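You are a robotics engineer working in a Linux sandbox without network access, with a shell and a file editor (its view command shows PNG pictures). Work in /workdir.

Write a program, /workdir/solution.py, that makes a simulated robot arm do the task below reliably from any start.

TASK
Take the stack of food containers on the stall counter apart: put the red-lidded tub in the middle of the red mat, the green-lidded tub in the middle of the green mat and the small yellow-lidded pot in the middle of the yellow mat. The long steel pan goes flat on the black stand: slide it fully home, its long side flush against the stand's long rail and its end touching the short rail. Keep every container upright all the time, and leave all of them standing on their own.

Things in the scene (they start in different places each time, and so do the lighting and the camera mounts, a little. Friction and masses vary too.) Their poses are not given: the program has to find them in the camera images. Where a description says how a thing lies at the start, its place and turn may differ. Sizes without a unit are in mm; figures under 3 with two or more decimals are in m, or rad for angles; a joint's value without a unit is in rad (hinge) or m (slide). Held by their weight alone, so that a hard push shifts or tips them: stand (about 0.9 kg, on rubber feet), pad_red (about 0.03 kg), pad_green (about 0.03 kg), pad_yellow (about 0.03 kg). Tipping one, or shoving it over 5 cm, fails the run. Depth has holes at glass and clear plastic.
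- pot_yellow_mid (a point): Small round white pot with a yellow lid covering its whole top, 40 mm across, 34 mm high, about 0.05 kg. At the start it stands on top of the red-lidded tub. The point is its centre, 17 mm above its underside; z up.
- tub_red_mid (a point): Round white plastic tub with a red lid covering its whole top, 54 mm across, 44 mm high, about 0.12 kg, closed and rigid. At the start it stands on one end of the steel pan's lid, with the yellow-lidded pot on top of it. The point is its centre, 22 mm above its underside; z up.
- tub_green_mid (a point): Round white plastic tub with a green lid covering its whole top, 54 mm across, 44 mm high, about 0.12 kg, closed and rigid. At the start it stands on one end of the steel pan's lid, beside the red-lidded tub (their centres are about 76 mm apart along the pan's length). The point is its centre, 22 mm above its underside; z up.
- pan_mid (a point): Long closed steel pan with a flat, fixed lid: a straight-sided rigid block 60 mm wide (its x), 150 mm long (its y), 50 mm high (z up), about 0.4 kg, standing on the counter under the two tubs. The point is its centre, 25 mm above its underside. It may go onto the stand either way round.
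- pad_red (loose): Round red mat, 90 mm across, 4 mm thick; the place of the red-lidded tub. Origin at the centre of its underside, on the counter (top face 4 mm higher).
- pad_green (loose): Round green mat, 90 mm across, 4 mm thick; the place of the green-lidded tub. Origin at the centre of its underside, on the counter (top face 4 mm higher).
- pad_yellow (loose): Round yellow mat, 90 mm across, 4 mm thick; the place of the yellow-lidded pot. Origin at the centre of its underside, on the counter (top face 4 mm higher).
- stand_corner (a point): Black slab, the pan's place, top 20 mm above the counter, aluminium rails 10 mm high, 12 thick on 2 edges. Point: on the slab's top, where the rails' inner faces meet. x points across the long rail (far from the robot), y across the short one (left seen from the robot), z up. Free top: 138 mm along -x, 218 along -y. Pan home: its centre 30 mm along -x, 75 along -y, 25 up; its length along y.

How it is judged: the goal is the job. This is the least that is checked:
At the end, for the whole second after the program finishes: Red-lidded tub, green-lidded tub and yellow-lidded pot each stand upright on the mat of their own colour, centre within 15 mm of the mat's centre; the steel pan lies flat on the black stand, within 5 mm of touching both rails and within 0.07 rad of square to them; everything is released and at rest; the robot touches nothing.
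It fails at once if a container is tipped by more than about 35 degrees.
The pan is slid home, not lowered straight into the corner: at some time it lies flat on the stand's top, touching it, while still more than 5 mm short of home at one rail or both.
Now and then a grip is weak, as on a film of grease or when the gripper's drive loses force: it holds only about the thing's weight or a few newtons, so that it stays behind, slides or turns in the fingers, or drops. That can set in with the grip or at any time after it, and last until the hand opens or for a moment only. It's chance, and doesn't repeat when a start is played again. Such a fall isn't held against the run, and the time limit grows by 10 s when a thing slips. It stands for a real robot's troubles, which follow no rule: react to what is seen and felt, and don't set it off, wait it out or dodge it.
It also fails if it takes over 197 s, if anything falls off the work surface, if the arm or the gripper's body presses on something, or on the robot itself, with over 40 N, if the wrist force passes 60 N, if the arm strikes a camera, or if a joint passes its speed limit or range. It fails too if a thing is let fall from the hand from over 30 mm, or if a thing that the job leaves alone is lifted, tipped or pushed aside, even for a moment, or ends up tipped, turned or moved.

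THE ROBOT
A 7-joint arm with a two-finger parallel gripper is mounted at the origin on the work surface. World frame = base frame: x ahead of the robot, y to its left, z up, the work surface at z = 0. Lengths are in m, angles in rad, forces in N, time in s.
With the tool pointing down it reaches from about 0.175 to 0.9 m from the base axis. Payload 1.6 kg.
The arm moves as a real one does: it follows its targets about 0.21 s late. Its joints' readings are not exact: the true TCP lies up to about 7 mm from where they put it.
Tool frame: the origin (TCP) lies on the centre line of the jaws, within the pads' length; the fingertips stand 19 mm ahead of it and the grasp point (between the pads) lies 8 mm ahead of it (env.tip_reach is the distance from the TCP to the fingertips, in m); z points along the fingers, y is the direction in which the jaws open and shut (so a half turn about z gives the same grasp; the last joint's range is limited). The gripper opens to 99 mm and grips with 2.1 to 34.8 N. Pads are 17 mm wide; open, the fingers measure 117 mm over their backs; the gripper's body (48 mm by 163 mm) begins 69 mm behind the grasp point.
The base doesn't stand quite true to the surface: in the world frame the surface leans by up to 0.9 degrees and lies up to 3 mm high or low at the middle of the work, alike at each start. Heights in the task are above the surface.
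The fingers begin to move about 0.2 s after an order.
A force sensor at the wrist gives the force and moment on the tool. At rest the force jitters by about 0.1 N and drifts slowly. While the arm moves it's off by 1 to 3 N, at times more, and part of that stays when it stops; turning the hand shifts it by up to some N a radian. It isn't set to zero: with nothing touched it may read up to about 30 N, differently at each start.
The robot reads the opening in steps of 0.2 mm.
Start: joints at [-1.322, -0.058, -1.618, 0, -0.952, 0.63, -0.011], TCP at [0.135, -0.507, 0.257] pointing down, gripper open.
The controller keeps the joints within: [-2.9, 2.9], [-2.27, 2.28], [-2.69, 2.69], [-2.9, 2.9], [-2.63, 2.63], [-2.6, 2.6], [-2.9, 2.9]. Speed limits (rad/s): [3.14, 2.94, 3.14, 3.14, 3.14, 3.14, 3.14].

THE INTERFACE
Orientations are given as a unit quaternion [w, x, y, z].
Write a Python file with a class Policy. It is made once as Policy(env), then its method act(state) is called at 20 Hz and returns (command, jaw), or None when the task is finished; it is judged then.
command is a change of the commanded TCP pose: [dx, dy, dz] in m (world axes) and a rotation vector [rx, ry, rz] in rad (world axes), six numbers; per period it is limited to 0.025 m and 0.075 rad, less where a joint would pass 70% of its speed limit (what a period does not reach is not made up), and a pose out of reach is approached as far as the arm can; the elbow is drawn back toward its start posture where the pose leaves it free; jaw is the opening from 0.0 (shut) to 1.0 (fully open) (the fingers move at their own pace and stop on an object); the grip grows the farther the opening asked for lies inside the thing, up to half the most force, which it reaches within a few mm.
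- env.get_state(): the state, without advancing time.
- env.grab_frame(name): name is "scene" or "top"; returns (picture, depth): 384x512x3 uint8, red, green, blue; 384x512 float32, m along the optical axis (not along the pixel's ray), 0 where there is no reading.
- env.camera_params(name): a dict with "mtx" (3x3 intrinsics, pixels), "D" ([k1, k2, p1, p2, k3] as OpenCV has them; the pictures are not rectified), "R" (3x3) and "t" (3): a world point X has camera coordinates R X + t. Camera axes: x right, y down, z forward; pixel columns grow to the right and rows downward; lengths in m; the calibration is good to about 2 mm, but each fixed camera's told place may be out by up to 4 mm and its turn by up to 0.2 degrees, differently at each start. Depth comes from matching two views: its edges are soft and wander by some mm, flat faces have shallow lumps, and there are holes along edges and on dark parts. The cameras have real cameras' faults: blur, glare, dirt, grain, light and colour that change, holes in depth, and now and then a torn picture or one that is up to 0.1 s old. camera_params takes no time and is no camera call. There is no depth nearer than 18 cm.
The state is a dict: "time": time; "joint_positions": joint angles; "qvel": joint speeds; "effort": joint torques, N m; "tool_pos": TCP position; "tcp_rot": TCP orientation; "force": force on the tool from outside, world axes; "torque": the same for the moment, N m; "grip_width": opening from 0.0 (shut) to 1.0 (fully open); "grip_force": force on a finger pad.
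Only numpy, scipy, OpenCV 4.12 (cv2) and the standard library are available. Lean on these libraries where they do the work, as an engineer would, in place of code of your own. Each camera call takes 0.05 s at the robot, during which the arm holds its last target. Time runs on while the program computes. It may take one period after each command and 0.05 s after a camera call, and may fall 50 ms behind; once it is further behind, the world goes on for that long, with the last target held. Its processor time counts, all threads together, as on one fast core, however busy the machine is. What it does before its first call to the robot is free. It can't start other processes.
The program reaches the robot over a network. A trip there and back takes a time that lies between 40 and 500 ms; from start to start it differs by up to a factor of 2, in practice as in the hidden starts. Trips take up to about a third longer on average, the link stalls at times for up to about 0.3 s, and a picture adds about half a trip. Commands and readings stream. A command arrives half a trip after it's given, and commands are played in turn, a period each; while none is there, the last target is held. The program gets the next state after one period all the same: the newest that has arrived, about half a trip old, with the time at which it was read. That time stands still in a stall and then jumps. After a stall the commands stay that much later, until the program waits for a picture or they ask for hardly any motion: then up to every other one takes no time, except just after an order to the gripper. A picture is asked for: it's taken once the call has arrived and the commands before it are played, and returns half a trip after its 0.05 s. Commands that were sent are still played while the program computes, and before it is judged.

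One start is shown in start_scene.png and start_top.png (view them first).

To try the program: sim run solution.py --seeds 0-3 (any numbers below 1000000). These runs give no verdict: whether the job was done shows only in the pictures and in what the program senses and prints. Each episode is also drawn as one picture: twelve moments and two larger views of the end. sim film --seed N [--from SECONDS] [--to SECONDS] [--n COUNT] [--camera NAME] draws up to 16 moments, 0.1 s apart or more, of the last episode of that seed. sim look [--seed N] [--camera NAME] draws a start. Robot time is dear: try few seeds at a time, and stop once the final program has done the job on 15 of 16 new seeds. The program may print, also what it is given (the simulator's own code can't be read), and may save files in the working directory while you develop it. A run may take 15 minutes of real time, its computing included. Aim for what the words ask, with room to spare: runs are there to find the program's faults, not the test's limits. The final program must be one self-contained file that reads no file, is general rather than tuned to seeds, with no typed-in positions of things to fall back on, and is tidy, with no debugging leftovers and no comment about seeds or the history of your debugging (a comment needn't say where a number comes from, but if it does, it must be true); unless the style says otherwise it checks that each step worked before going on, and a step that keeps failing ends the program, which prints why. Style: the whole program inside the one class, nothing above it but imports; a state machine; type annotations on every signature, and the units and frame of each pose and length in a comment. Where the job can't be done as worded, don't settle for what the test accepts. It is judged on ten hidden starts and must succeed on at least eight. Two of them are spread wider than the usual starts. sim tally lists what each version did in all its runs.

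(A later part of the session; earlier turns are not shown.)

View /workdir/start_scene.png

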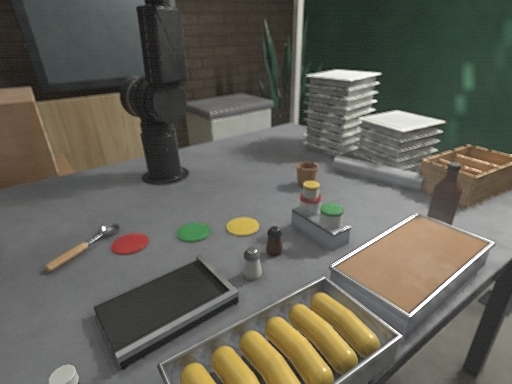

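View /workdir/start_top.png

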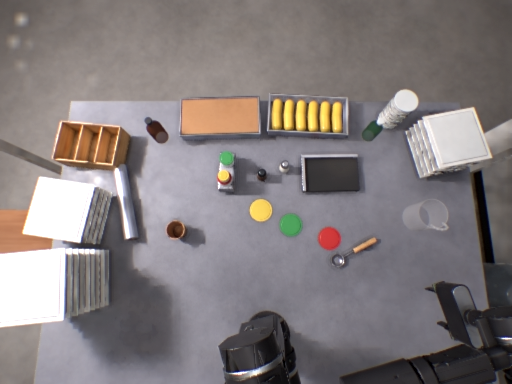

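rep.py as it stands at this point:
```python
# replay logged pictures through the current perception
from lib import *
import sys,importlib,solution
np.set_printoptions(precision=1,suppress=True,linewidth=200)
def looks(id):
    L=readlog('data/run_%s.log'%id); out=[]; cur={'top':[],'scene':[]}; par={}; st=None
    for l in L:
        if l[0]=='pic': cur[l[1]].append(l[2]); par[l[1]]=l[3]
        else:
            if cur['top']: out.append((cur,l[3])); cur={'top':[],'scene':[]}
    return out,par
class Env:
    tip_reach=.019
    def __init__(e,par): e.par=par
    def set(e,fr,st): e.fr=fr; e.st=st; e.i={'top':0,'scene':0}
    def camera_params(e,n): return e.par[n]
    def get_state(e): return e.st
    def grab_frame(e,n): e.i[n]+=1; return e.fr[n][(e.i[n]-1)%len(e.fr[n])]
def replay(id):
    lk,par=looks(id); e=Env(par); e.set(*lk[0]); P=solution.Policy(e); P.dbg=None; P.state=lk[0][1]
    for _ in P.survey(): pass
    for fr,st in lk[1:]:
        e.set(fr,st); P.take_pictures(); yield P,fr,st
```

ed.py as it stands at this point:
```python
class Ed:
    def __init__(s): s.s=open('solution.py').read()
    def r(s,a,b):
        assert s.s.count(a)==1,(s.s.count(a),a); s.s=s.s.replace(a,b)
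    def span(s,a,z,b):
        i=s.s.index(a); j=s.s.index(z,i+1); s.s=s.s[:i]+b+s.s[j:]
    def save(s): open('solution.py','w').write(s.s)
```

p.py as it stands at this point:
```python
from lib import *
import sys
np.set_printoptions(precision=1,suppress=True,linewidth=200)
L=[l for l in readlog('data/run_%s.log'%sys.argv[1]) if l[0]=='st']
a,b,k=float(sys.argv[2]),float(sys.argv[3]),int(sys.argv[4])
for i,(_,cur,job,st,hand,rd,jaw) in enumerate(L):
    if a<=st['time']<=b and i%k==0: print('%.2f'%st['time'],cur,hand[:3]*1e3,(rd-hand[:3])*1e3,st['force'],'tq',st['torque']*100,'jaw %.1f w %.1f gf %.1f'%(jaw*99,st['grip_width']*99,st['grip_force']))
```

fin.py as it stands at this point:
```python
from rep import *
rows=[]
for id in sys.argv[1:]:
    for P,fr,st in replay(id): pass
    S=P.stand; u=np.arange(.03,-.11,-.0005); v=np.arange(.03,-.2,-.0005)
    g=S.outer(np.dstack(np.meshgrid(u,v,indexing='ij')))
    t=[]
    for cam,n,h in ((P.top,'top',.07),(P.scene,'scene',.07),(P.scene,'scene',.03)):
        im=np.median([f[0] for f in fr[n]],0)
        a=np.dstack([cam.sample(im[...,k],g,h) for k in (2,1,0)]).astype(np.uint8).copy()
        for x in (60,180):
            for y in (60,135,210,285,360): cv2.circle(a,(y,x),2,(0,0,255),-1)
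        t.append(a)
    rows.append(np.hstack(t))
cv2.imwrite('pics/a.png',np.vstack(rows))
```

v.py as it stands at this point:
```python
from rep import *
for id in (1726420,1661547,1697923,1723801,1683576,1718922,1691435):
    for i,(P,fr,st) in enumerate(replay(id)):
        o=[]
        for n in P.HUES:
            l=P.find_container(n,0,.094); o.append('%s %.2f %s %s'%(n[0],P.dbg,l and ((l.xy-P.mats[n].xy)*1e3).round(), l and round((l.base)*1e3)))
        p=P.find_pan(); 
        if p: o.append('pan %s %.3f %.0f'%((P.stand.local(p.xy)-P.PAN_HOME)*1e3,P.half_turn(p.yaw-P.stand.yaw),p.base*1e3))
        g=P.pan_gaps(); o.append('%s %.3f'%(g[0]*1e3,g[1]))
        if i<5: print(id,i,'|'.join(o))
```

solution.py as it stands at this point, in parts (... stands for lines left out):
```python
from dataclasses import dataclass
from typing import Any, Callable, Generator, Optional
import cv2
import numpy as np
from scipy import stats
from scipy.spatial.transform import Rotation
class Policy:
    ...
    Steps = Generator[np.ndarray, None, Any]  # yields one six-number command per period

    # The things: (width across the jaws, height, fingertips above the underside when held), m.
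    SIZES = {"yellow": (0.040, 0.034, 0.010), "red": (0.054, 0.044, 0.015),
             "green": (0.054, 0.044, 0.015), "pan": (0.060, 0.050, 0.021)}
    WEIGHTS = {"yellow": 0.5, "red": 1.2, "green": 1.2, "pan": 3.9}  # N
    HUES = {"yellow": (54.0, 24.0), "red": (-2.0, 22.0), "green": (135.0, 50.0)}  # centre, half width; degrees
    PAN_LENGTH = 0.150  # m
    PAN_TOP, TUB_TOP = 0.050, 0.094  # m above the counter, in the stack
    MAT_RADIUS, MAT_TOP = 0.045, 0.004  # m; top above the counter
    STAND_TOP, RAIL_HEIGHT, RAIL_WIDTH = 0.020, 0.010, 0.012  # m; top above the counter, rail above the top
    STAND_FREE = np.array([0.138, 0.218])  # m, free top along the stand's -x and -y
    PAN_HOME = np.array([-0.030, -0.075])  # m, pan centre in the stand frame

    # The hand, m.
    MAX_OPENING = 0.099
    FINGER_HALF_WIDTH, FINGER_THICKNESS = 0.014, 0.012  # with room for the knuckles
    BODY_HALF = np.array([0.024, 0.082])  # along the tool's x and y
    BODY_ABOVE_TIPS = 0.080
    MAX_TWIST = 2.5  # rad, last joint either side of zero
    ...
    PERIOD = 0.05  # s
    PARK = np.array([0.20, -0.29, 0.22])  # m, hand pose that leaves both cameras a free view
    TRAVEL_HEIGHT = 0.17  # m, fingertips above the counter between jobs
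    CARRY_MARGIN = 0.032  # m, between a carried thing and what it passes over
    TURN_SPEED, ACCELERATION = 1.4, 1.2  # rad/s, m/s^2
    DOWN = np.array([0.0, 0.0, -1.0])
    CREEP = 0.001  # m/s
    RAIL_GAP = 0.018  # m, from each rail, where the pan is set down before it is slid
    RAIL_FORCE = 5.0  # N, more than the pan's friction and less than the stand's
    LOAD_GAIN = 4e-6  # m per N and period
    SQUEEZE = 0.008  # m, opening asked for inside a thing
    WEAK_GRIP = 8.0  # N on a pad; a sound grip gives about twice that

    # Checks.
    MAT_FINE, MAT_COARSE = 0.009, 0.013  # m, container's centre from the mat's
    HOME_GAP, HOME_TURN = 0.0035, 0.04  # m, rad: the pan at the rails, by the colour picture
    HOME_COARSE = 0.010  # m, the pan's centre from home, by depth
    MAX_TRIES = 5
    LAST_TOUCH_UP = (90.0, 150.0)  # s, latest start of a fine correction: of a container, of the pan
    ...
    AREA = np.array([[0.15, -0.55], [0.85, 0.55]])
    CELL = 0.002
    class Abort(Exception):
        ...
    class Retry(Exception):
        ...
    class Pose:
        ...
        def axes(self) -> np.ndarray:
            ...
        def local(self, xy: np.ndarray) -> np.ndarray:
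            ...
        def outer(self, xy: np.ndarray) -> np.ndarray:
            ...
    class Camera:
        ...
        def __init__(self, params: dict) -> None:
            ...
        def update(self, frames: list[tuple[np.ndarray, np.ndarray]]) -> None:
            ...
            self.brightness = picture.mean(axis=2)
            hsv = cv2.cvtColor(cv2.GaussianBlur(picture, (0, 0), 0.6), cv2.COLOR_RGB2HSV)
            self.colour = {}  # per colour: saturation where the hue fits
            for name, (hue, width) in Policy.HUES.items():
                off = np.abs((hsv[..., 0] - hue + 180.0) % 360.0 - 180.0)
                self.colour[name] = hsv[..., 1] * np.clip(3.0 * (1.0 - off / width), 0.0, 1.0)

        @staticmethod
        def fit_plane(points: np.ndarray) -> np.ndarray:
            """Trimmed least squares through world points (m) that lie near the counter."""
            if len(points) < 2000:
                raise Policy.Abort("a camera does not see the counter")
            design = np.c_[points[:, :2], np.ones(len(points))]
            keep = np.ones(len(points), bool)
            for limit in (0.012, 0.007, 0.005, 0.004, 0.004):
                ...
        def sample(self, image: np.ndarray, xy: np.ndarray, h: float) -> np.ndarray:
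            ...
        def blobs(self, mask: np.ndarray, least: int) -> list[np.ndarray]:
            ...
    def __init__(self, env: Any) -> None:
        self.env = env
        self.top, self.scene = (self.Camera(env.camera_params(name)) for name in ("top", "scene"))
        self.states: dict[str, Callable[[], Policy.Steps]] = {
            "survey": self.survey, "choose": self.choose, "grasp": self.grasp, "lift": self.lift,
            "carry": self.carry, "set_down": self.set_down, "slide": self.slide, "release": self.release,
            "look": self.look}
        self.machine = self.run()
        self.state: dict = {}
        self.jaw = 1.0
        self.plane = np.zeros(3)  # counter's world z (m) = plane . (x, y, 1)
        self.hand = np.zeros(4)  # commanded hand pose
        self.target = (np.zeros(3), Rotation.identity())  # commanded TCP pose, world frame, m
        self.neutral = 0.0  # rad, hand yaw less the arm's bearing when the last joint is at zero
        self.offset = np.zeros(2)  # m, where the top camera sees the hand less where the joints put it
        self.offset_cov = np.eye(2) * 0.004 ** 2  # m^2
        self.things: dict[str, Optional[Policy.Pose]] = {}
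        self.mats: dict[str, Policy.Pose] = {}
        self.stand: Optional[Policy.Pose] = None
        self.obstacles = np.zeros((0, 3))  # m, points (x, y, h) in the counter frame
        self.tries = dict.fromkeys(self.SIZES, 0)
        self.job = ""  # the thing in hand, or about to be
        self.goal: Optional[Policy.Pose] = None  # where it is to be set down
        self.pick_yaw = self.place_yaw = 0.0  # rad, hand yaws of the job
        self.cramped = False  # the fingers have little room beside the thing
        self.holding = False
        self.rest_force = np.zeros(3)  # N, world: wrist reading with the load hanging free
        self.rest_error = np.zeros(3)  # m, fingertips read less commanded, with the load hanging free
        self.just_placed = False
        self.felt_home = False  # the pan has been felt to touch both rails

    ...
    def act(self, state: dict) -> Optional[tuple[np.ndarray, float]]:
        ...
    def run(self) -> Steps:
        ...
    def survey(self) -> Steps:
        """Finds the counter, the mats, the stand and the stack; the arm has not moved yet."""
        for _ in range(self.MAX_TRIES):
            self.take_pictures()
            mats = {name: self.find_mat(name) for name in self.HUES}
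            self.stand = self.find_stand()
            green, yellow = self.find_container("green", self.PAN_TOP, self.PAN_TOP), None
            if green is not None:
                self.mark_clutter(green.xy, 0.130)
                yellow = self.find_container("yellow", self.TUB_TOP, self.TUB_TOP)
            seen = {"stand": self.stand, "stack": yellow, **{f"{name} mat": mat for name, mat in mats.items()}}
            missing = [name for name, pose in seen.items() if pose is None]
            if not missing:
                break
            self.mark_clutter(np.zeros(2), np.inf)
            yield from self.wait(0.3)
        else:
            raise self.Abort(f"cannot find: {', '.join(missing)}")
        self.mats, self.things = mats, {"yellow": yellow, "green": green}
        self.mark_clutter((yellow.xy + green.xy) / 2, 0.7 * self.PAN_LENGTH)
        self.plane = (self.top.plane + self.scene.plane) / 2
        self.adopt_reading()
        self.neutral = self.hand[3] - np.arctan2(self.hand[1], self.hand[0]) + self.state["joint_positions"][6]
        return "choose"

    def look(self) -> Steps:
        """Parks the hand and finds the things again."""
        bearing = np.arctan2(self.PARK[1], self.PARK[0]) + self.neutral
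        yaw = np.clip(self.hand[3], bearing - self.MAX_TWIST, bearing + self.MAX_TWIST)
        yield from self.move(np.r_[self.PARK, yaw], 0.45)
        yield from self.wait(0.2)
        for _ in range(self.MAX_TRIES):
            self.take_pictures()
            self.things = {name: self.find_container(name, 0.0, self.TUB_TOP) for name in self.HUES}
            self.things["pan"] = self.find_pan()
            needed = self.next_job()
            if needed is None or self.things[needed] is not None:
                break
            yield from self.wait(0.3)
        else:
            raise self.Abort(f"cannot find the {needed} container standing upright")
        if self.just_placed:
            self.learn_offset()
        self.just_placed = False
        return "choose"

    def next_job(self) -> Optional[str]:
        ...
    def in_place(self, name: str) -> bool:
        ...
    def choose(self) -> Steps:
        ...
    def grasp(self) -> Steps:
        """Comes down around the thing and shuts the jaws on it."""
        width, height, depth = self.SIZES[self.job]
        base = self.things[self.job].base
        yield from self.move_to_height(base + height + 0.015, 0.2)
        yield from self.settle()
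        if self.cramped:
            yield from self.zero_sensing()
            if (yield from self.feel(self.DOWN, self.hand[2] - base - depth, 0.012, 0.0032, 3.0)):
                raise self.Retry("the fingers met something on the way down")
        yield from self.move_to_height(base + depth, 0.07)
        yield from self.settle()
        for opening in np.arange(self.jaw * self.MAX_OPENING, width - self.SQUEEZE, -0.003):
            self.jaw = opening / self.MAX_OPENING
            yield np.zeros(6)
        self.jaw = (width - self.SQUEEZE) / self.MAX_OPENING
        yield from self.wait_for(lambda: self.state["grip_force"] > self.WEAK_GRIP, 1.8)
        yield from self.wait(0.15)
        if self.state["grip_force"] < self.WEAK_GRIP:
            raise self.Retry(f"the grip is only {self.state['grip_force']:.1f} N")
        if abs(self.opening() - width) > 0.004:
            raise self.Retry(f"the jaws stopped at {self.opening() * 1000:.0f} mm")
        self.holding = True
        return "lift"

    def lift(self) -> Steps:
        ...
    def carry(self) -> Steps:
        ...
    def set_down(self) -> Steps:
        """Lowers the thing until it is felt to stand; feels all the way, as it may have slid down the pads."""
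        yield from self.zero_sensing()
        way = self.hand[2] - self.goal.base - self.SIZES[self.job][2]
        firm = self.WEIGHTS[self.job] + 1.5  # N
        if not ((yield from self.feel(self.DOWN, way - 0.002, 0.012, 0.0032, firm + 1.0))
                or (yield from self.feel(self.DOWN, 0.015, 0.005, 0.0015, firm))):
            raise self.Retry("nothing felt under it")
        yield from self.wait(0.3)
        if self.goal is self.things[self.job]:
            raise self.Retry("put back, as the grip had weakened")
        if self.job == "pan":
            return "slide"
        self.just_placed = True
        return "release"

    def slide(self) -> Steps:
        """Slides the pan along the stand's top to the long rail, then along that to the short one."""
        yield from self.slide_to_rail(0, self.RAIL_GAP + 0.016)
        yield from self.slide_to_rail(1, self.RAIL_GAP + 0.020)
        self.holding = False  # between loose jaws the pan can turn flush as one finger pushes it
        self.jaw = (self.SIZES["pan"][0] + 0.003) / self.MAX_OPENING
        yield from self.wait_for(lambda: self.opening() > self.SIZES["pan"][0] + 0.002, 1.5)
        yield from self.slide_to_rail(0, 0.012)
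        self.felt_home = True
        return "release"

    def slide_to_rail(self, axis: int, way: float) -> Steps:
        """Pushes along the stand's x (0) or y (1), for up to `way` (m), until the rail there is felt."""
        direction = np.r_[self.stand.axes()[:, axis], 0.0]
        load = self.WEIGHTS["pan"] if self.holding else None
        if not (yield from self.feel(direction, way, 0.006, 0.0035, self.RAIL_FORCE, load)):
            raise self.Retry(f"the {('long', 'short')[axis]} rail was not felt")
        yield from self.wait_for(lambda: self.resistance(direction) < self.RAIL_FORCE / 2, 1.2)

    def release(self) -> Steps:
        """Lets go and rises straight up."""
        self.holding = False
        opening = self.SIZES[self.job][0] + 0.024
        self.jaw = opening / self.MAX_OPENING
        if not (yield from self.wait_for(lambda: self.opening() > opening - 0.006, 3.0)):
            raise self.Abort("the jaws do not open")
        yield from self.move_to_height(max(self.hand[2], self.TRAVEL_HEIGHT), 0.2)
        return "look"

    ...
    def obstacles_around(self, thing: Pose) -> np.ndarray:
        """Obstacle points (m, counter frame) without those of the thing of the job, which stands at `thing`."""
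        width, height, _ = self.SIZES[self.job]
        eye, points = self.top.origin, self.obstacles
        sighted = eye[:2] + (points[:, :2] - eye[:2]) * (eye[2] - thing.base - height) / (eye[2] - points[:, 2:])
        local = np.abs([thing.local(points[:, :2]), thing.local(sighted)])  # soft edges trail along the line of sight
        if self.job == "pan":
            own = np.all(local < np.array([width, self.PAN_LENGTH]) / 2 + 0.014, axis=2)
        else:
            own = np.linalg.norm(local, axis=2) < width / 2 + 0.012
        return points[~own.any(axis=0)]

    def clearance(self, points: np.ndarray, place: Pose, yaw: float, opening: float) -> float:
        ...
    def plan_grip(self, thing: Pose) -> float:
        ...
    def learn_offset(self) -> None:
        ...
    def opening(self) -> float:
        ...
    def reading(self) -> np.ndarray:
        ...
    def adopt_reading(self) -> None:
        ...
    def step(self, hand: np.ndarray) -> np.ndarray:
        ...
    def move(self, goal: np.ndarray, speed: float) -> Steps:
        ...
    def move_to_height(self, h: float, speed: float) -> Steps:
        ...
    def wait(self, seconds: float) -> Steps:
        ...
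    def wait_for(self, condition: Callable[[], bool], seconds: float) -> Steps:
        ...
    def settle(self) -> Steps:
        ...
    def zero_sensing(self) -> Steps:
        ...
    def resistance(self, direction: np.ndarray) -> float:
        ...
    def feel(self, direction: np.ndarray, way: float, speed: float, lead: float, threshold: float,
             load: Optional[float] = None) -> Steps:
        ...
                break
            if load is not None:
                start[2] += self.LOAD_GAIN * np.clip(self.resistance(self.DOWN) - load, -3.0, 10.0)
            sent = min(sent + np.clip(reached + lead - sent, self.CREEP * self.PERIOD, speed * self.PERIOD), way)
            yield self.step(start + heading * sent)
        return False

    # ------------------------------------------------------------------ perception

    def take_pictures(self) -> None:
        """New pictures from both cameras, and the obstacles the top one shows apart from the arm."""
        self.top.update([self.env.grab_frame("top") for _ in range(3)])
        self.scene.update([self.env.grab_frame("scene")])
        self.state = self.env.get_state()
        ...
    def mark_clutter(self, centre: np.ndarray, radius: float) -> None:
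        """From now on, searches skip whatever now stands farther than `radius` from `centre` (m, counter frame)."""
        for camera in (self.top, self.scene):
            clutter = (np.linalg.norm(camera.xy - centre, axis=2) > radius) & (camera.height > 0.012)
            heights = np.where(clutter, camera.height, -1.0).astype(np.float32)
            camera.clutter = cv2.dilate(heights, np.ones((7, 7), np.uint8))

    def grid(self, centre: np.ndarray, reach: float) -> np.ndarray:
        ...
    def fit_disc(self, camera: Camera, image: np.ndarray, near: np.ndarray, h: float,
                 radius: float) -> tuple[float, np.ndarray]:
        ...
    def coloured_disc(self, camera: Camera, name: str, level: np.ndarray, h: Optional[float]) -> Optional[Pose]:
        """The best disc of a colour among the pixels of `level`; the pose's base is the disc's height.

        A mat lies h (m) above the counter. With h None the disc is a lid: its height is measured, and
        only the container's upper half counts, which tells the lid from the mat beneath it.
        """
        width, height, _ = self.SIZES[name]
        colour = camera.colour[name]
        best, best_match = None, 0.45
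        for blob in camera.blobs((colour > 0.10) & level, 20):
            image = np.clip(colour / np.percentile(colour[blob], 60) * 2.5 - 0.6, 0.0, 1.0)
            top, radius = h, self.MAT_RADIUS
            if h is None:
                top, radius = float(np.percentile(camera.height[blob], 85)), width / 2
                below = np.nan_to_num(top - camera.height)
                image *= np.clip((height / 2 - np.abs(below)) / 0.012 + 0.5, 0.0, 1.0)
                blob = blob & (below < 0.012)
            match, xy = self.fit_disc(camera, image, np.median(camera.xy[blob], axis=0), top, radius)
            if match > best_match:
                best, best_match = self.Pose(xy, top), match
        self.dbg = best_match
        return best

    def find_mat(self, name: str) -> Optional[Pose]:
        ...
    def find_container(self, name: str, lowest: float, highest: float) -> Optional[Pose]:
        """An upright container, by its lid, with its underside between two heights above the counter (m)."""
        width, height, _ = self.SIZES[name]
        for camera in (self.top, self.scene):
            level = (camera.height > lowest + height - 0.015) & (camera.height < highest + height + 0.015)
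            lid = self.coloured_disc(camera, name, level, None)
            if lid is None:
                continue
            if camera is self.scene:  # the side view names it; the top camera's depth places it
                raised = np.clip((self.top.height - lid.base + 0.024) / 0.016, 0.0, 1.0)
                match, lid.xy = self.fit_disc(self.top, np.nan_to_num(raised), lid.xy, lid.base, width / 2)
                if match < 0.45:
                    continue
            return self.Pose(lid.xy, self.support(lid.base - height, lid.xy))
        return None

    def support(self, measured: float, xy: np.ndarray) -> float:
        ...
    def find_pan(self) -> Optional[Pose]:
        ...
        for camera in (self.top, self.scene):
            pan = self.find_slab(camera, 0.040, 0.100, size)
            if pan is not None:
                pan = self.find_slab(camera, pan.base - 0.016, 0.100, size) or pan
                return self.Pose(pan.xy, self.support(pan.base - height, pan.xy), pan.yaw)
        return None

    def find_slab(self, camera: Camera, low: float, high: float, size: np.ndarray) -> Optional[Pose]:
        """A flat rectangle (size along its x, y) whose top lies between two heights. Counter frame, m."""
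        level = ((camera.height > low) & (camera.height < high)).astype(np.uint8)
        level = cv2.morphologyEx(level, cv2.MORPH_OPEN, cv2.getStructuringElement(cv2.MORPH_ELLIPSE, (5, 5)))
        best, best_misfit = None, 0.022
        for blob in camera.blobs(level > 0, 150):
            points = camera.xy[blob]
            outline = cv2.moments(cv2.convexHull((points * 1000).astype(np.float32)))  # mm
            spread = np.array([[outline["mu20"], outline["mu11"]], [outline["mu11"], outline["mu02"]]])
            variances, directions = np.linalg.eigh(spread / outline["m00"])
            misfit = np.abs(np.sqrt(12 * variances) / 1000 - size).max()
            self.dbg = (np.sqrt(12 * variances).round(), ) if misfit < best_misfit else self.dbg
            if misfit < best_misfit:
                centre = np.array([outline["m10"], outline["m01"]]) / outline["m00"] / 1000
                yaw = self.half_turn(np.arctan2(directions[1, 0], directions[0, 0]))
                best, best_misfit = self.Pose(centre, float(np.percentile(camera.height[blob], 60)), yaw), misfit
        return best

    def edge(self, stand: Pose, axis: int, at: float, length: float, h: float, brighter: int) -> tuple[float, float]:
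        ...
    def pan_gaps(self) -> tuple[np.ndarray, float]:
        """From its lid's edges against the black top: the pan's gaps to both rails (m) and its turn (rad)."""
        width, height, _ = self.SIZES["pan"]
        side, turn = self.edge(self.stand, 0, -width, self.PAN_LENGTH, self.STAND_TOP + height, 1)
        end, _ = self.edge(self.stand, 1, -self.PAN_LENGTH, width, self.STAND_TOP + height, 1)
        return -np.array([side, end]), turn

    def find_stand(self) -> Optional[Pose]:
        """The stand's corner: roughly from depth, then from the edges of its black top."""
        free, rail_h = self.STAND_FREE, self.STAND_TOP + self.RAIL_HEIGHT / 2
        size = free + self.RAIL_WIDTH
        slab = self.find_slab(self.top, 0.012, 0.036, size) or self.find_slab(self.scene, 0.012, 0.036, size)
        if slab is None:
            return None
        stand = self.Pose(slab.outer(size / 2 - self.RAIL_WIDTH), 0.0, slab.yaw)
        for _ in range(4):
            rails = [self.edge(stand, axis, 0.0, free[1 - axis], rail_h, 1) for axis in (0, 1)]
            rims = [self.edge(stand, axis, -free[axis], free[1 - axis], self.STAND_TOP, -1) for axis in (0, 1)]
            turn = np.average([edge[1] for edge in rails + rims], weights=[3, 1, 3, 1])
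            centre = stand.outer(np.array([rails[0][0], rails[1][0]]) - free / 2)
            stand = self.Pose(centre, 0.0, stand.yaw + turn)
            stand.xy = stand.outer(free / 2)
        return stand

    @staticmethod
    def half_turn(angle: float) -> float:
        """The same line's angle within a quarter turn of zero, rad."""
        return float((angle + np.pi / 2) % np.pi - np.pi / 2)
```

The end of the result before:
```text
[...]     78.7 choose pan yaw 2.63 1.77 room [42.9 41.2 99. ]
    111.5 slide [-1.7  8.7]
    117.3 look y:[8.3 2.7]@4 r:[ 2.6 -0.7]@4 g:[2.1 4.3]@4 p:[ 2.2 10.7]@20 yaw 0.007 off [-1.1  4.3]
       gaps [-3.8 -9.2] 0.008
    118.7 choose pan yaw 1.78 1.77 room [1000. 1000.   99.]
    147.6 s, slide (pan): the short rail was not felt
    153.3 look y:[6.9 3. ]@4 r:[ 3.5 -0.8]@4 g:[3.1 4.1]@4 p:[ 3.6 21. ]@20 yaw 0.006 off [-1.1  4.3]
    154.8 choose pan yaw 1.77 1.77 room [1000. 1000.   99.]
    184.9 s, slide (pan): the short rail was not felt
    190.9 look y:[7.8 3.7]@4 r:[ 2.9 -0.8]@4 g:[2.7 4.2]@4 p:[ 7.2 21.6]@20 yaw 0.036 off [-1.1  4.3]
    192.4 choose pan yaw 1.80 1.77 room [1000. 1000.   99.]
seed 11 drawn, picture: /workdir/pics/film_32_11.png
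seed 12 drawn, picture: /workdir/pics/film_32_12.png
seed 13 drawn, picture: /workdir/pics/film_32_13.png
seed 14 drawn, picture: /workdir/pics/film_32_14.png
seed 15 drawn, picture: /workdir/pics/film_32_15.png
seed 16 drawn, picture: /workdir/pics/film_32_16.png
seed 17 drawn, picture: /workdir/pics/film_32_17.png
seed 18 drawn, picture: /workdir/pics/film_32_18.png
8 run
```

```bash
cd /workdir; cat > sl.py <<'E'
from rep import *
W,H=640,300; tiles=[]
for id in sys.argv[1:]:
    for P,fr,st in replay(id): break
    L=[l for l in readlog('data/run_%s.log'%id) if l[0]=='st']
    i=next(i for i,l in enumerate(L) if l[1]=='slide'); j=next(k for k in range(i,len(L)) if L[k][1]!='slide')
    k=i
    while L[k-1][1]=='set_down': k-=1
    f0=np.mean([l[3]['force'] for l in L[k+3:k+9]],0)
    A=P.stand.axes(); im=np.full((H,W,3),255,np.uint8); seg=L[i-20:j+25]; t0=seg[0][3]['time']
    for v in range(-2,13): cv2.line(im,(0,H-40-v*20),(W,H-40-v*20),(120,)*3 if v%5==0 else (225,)*3)
    t=np.array([l[3]['time']-t0 for l in seg]); F=np.array([f0-l[3]['force'] for l in seg]); X=np.array([l[5] for l in seg])
    ch=[F[:,:2]@A[:,0],F[:,:2]@A[:,1],-F[:,2],(X[:,:2]-X[0,:2])@A[:,0]*250,(X[:,:2]-X[0,:2])@A[:,1]*250]
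    for c,col in zip(ch,[(0,0,255),(0,150,0),(255,0,0),(170,170,255),(130,220,130)]):
        cv2.polylines(im,[np.c_[t*30,H-40-c*20].astype(np.int32)],False,col,1,cv2.LINE_AA)
    cv2.putText(im,id,(500,20),0,.6,(0,0,0)); tiles.append(im)
while len(tiles)%3: tiles.append(tiles[0]*0)
cv2.imwrite('pics/a.png',np.vstack([np.hstack(tiles[i:i+3]) for i in range(0,len(tiles),3)]))
E
python3 sl.py 1725814 1687386 1730875 1701628 1708204 1651446 1748019 1708585 1697923 1718922 1691435 1683576
```

View /workdir/pics/a.png

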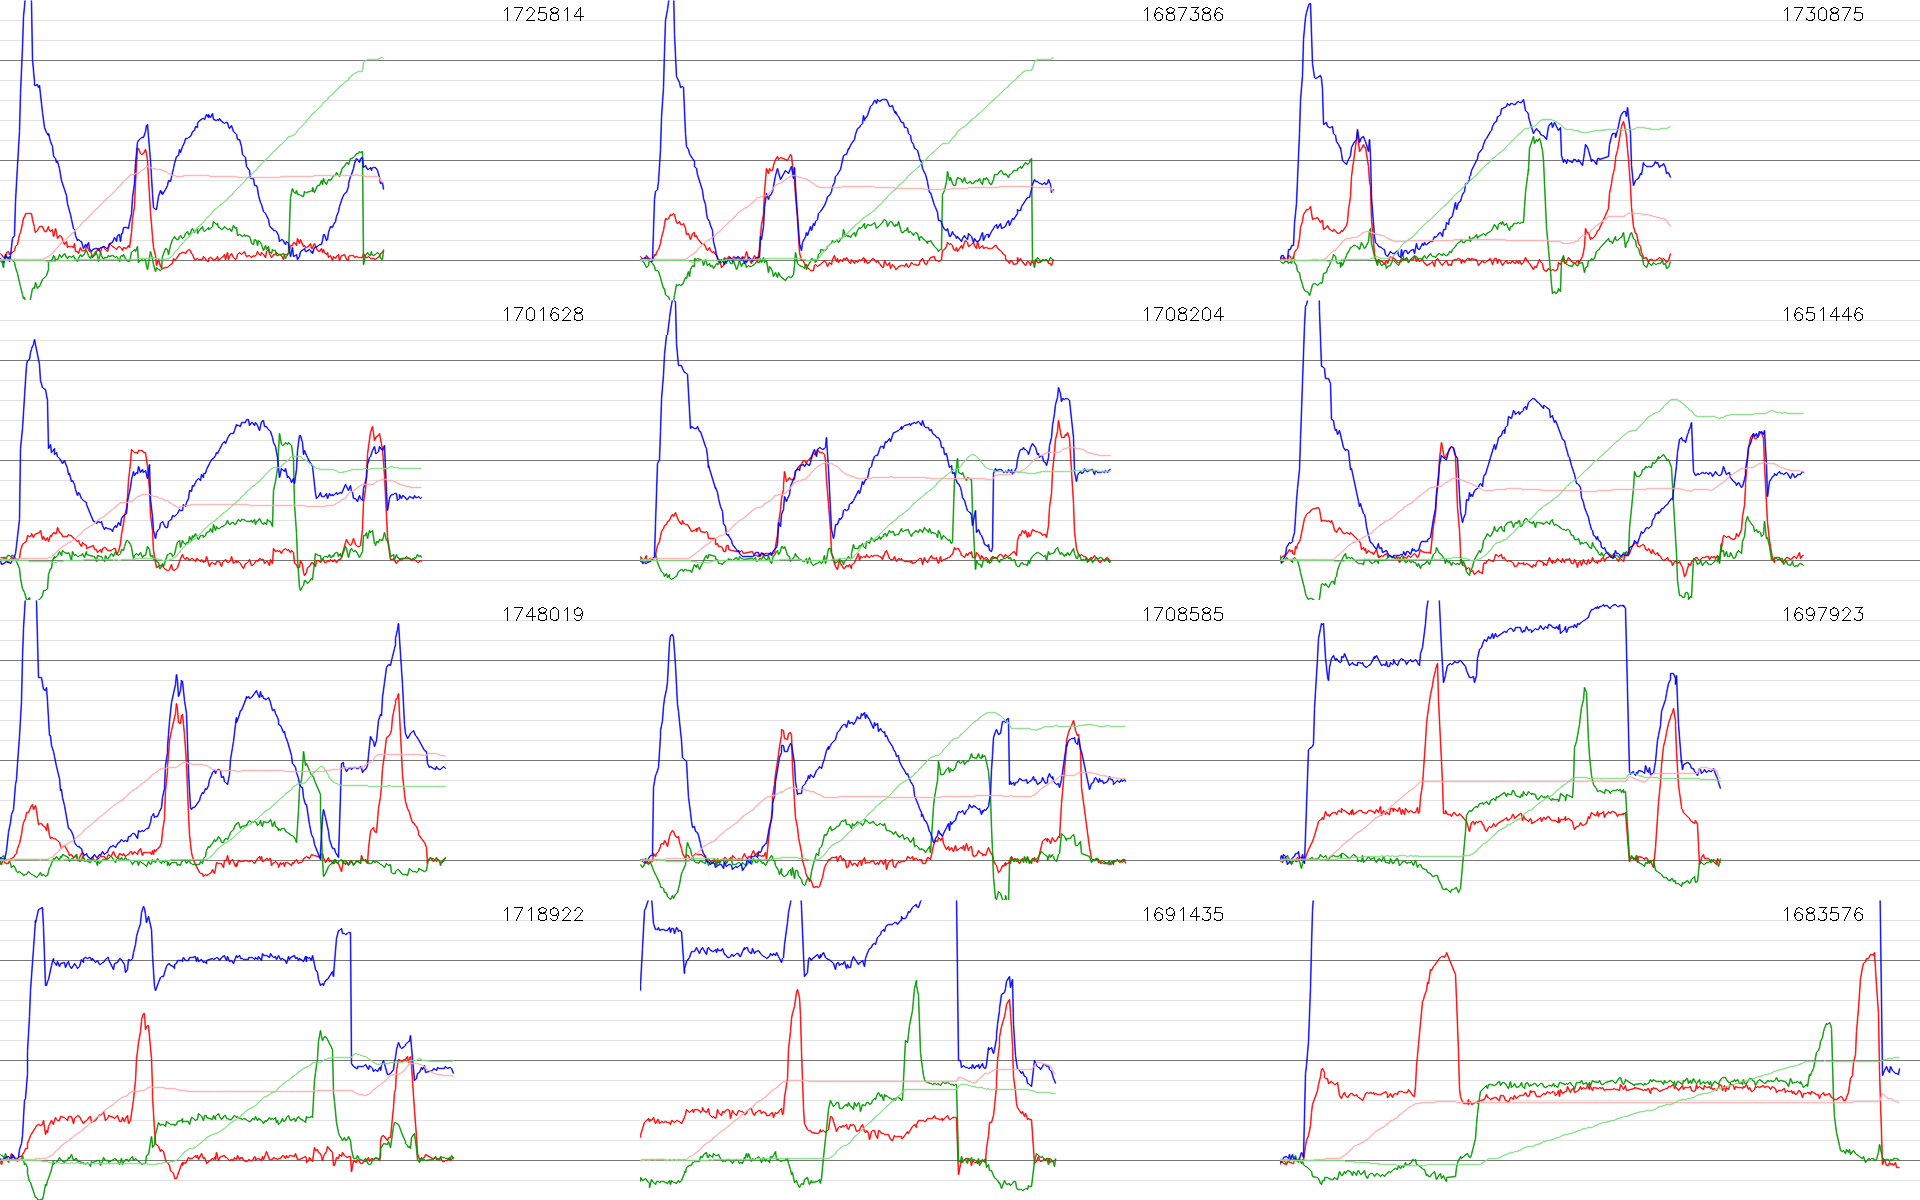

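```bash
cd /workdir; python3 - <<'E'
from ed import Ed
e=Ed()
e.r("    LOAD_GAIN = 4e-6  # m per N and period\n","")
e.r("    RAIL_FORCE = 5.0  # N, more than the pan's friction and less than the stand's\n","    PAN_FRICTION = 0.25  # of the pan on the stand's top\n    RAIL_FORCE = 1.8  # N beyond that friction; the stand itself gives way at about twice this\n")
e.r("RAIL_GAP = 0.018","RAIL_GAP = 0.021")
e.span("    def slide_to_rail(","    def release(",'''    def slide_to_rail(self, axis: int, way: float) -> Steps:
        """Pushes along the stand's x (0) or y (1), for up to `way` (m), until the rail there is felt."""
        direction = np.r_[self.stand.axes()[:, axis], 0.0]

        def on_rail() -> bool:
            return self.resistance(direction) - self.PAN_FRICTION * self.resistance(self.DOWN) > self.RAIL_FORCE

        if not (yield from self.feel(direction, way, 0.006, 0.0035, on_rail)):
            raise self.Retry(f"the {('long', 'short')[axis]} rail was not felt")
        yield from self.wait_for(lambda: not on_rail(), 1.2)

''')
e.span("    def feel(","    # ------------------------------------------------------------------ perception",'''    def feel(self, direction: np.ndarray, way: float, speed: float, lead: float, contact: Callable[[], bool]) -> Steps:
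        """Moves up to `way` (m) along a unit direction, at up to `speed` (m/s); returns whether it made contact.

        The command slows to a creep when it is `lead` (m) ahead of the reading, which bounds the push
        whatever the network's delay. On contact it returns to just before where that was felt.
        """
        start, heading = self.hand.copy(), np.r_[direction, 0.0]
        sent, felt = 0.0, 0
        for _ in range(round((way / self.CREEP + 2.0) / self.PERIOD)):
            reached = (self.reading() - self.rest_error - start[:3]) @ direction
            felt = felt + 1 if contact() else 0
            if felt >= 2:
                yield self.step(start + heading * (reached - 0.0003))
                return True
            if reached > way - 0.002 and not felt:
                break
            if not felt:
                sent += np.clip(reached + lead - sent, self.CREEP * self.PERIOD, speed * self.PERIOD)
            yield self.step(start + heading * min(sent, way))
        return False

    def feel_down(self, way: float, speed: float, lead: float, force: float) -> Steps:
        """`feel` straight down until something bears `force` (N)."""
        return (yield from self.feel(self.DOWN, way, speed, lead, lambda: self.resistance(self.DOWN) > force))

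''')
e.s=e.s.replace("self.feel(self.DOWN, way - 0.002","self.feel_down(way - 0.002").replace("self.feel(self.DOWN, 0.015","self.feel_down(0.015").replace("self.feel(self.DOWN, self.hand[2]","self.feel_down(self.hand[2]")
e.r("        yield from self.wait(0.3)\n        if self.goal is","        if self.goal is")
e.r("""        yield from self.slide_to_rail(0, self.RAIL_GAP + 0.016)
        yield from self.slide_to_rail(1, self.RAIL_GAP + 0.020)
""","""        yield from self.wait(0.5)
        for axis in (0, 1):
            yield from self.slide_to_rail(axis, self.RAIL_GAP + 0.016)
""")
e.r("self.slide_to_rail(0, 0.012)","self.slide_to_rail(0, 0.014)")
e.span("    def find_stand(","    @staticmethod\n    def half_turn",'''    def find_stand(self) -> Optional[Pose]:
        """The stand's corner: roughly from depth, then from the edges of its black top."""
        free, rail_h = self.STAND_FREE, self.STAND_TOP + self.RAIL_HEIGHT / 2
        size = free + self.RAIL_WIDTH
        slab = self.find_slab(self.top, 0.012, 0.036, size) or self.find_slab(self.scene, 0.012, 0.036, size)
        if slab is None:
            return None
        stand = self.Pose(slab.outer(size / 2 - self.RAIL_WIDTH), 0.0, slab.yaw)
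        for _ in range(4):
            rails = np.array([self.edge(stand, axis, 0.0, free[1 - axis], rail_h, 1) for axis in (0, 1)])
            stand = self.moved_stand(stand, rails[:, 0], (rails[0, 1] + self.rims(stand)[0, 1]) / 2)
        self.rim_offsets = self.rims(stand)[:, 0]
        return stand

    def follow_stand(self) -> None:
        """Follows a nudge of the stand by its two free edges, which the pan does not hide."""
        for _ in range(2):
            rims = self.rims(self.stand)
            self.stand = self.moved_stand(self.stand, rims[:, 0] - self.rim_offsets, rims[0, 1])

    def rims(self, stand: Pose) -> np.ndarray:
        """The `edge` readings of the stand's two edges without a rail, one per row."""
        free = self.STAND_FREE
        return np.array([self.edge(stand, axis, -free[axis], free[1 - axis], self.STAND_TOP, -1) for axis in (0, 1)])

    def moved_stand(self, stand: Pose, shift: np.ndarray, turn: float) -> Pose:
        """The stand shifted (m, stand frame) and turned (rad) about the middle of its free top."""
        middle = self.Pose(stand.outer(shift - self.STAND_FREE / 2), 0.0, stand.yaw + turn)
        return self.Pose(middle.outer(self.STAND_FREE / 2), 0.0, middle.yaw)

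''')
e.r("        self.obstacles = np.zeros","        self.rim_offsets = np.zeros(2)  # m, stand frame: its free edges look this far out, as its sides show\n        self.obstacles = np.zeros")
e.r("""            needed = self.next_job()
""","""            if self.job == "pan":
                self.follow_stand()
            needed = self.next_job()
""")
e.span("        for camera in (self.top, self.scene):\n            pan = ","    def find_slab(",'''        views = []
        for camera in (self.top, self.scene):
            pan = self.find_slab(camera, 0.040, 0.100, size)
            if pan is not None:
                views.append(self.find_slab(camera, pan.base - 0.016, 0.100, size) or pan)
        if not views:
            return None
        pan = views[0]
        disagreement = self.half_turn(views[-1].yaw - pan.yaw)
        yaw = pan.yaw + (0.4 * disagreement if abs(disagreement) < 0.2 else 0.0)
        return self.Pose(pan.xy, self.support(pan.base - height, pan.xy), yaw)

''')
e.r("np.median(camera.xy[blob], axis=0), top, radius)","np.median(camera.xy[blob], axis=0), top - rim / 2, radius)")
e.r("top, radius = h, self.MAT_RADIUS\n","top, radius, rim = h, self.MAT_RADIUS, 0.0\n")
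e.r("top, radius = float(np.percentile(camera.height[blob], 85)), width / 2","top, radius, rim = float(np.percentile(camera.height[blob], 85)), width / 2, self.LID_RIM")
e.r("    PAN_LENGTH = 0.150  # m\n","    PAN_LENGTH = 0.150  # m\n    LID_RIM = 0.008  # m, how far a lid's colour reaches down the side\n")
e.r("self.offset = np.zeros(2)","self.offset = np.array([0.002, 0.003])")
e.save()
E
cat > v.py <<'E'
from rep import *
for id in (1725814,1687386,1730875,1701628,1708204,1651446,1748019,1708585,1697923,1718922,1691435,1683576,1661547):
    for i,(P,fr,st) in enumerate(replay(id)):
        if i==0: S=P.stand
        P.follow_stand()
        p=P.find_pan(); o=['%s %.3f'%(S.local(P.stand.xy)*1e3,P.stand.yaw-S.yaw)]
        if p and abs(p.base-.02)<.001 and np.abs(P.stand.local(p.xy)-P.PAN_HOME).max()<.05:
            o.append('pan %s %.3f %.0f'%((P.stand.local(p.xy)-P.PAN_HOME)*1e3,P.half_turn(p.yaw-P.stand.yaw),p.base*1e3))
            g=P.pan_gaps(); o.append('%s %.3f'%(g[0]*1e3,g[1]))
        print(id,i,' | '.join(o))
E
python3 v.py
```

```text
1725814 0 [ 0.6 -0.4] -0.006
1725814 1 [ 0.4 -0.5] -0.006
1725814 2 [ 0.4 -0.5] -0.006
1725814 3 [ 1. -0.] 0.007 | pan [-2.4 14.1] 0.020 20 | [  2.4 -10. ] 0.002
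1725814 4 [  3.5 -11.3] 0.002 | pan [-4.6 31.3] -0.037 20 | [ 3.9 -1.5] -0.018
1725814 5 [  5.  -10.6] -0.001 | pan [-2.3 29.3] 0.001 20 | [ 0.6 -2.5] 0.028
1725814 6 [ 5.3 -9.6] 0.008 | pan [-2.9 28.3] 0.042 20 | [ 0.6 -1.2] 0.013
1687386 0 [ 0.5 -1. ] -0.017
1687386 1 [ 0.7 -1.2] -0.019
1687386 2 [ 1.3 -1.8] -0.028
1687386 3 [ 1.8 -2.9] -0.042
1687386 4 [ 2.5 -3.9] -0.060
1687386 5 [  5.6 -12.7] -0.081 | pan [-2.5 24.9] 0.083 20 | [-0.4  8.8] 0.107
1687386 6 [ 8.  -8.2] -0.072 | pan [-1.6 23.4] 0.117 20 | [-2.8 -5.9] 0.092
1730875 0 [0. 0.] 0.000
1730875 1 [ 0.  -0.5] -0.002
1730875 2 [ 0.4 -0.8] -0.009
1730875 3 [1.6 0.8] -0.009 | pan [0.4 2.5] -0.039 20 | [-0.2 -0.8] -0.000
1701628 0 [ -6.3 -10.9] 0.003
1701628 1 [-10.9 -10.9] 0.016
1701628 2 [-10.8 -11.2] 0.023
1701628 3 [-11.6 -11.1] 0.023
1701628 4 [-8.4 -9.4] 0.018 | pan [ 8.6 11.3] 0.007 20 | [-8.8 -9.8] -0.000
1708204 0 [-0.1  0.7] 0.002
1708204 1 [-0.1  0.5] 0.002
1708204 2 [-0.2  0.4] 0.002
1708204 3 [  6.9 -10.6] -0.002 | pan [-0.8 13.2] 0.016 20 | [ 0.8 -9.6] -0.004
1651446 0 [-0.9 -0.1] 0.002
1651446 1 [ 0.2 -1.9] -0.003
1651446 2 [ -0.7 -10.9] 0.000
1651446 3 [ 0.7 -2.9] 0.014 | pan [-0.5  9.8] 0.005 20 | [-1.6 -9. ] -0.025
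1748019 0 [ 0.2 -0.2] -0.002
1748019 1 [ 0.2 -0.2] -0.002
1748019 2 [ 0.2 -0.2] -0.002
1748019 3 [0.4 3.4] 0.004 | pan [ 0.4 -2.1] 0.041 20 | [-0.8  2. ] -0.000
1708585 0 [-2.   0.8] 0.011
1708585 1 [-2.2  0.8] 0.012
1708585 2 [-2.2  1.1] 0.012
1708585 3 [-1.5 11.2] 0.031 | pan [ 3.2 -0. ] -0.019 20 | [-2.5  0.1] -0.020
1708585 4 [-8.4 17.7] -0.001 | pan [15.9  2.5] 0.013 20 | [-10.   -2.2] 0.003
1708585 5 [-4.3 18.4] -0.002 | pan [15.5  1.7] 0.044 20 | [-10.   -1.6] -0.000
1697923 0 [ 0.1 -0.3] -0.001
1697923 1 [ 0.1 -0.1] -0.001
1697923 2 [ 0.1 -0.5] -0.001
1697923 3 [0.  0.2] -0.001 | pan [-1.3  0.9] 0.018 20 | [0.7 0.4] -0.005
1718922 0 [-2.2  1.8] 0.011
1718922 1 [-2.1  1.4] 0.011
1718922 2 [-2.1  1.2] 0.011
1718922 3 [2.3 1. ] -0.010 | pan [2.  1.4] -0.013 20 | [-1.3 -2.8] 0.003
1691435 0 [-3.2  2. ] 0.018
1691435 1 [-2.1  1.4] 0.011
1691435 2 [-2.7  2. ] 0.017
1691435 3 [-3.   2.4] 0.016 | pan [ 2.4 -1.8] 0.015 20 | [-1.4  0.5] -0.015
1683576 0 [0. 0.] 0.000
1683576 1 [0. 0.] 0.000
1683576 2 [0. 0.] 0.000
1683576 3 [0.1 0.6] 0.000 | pan [-0.2 -5.1] 0.012 20 | [ 0.4 -1.4] -0.000
1661547 0 [ 0.4 -1.9] -0.003
1661547 1 [ 0.4 -0.2] -0.003
1661547 2 [ 0.3 -1.1] -0.003
1661547 3 [ 0.2 -1.6] -0.002
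1661547 4 [ 0.4 -0.9] -0.004 | pan [ 0.5 -0.8] 0.025 20 | [ 0.6 -1.1] -0.009
1661547 5 [0.3 2.9] -0.002 | pan [ 19.1 -42.4] -0.202 20 | [0.4 1.2] 0.096
1661547 6 [0.1 3.3] -0.001 | pan [ 19.7 -45.2] -0.207 20 | [-2.6  3. ] 0.021
1661547 7 [0.2 3.4] -0.001
```

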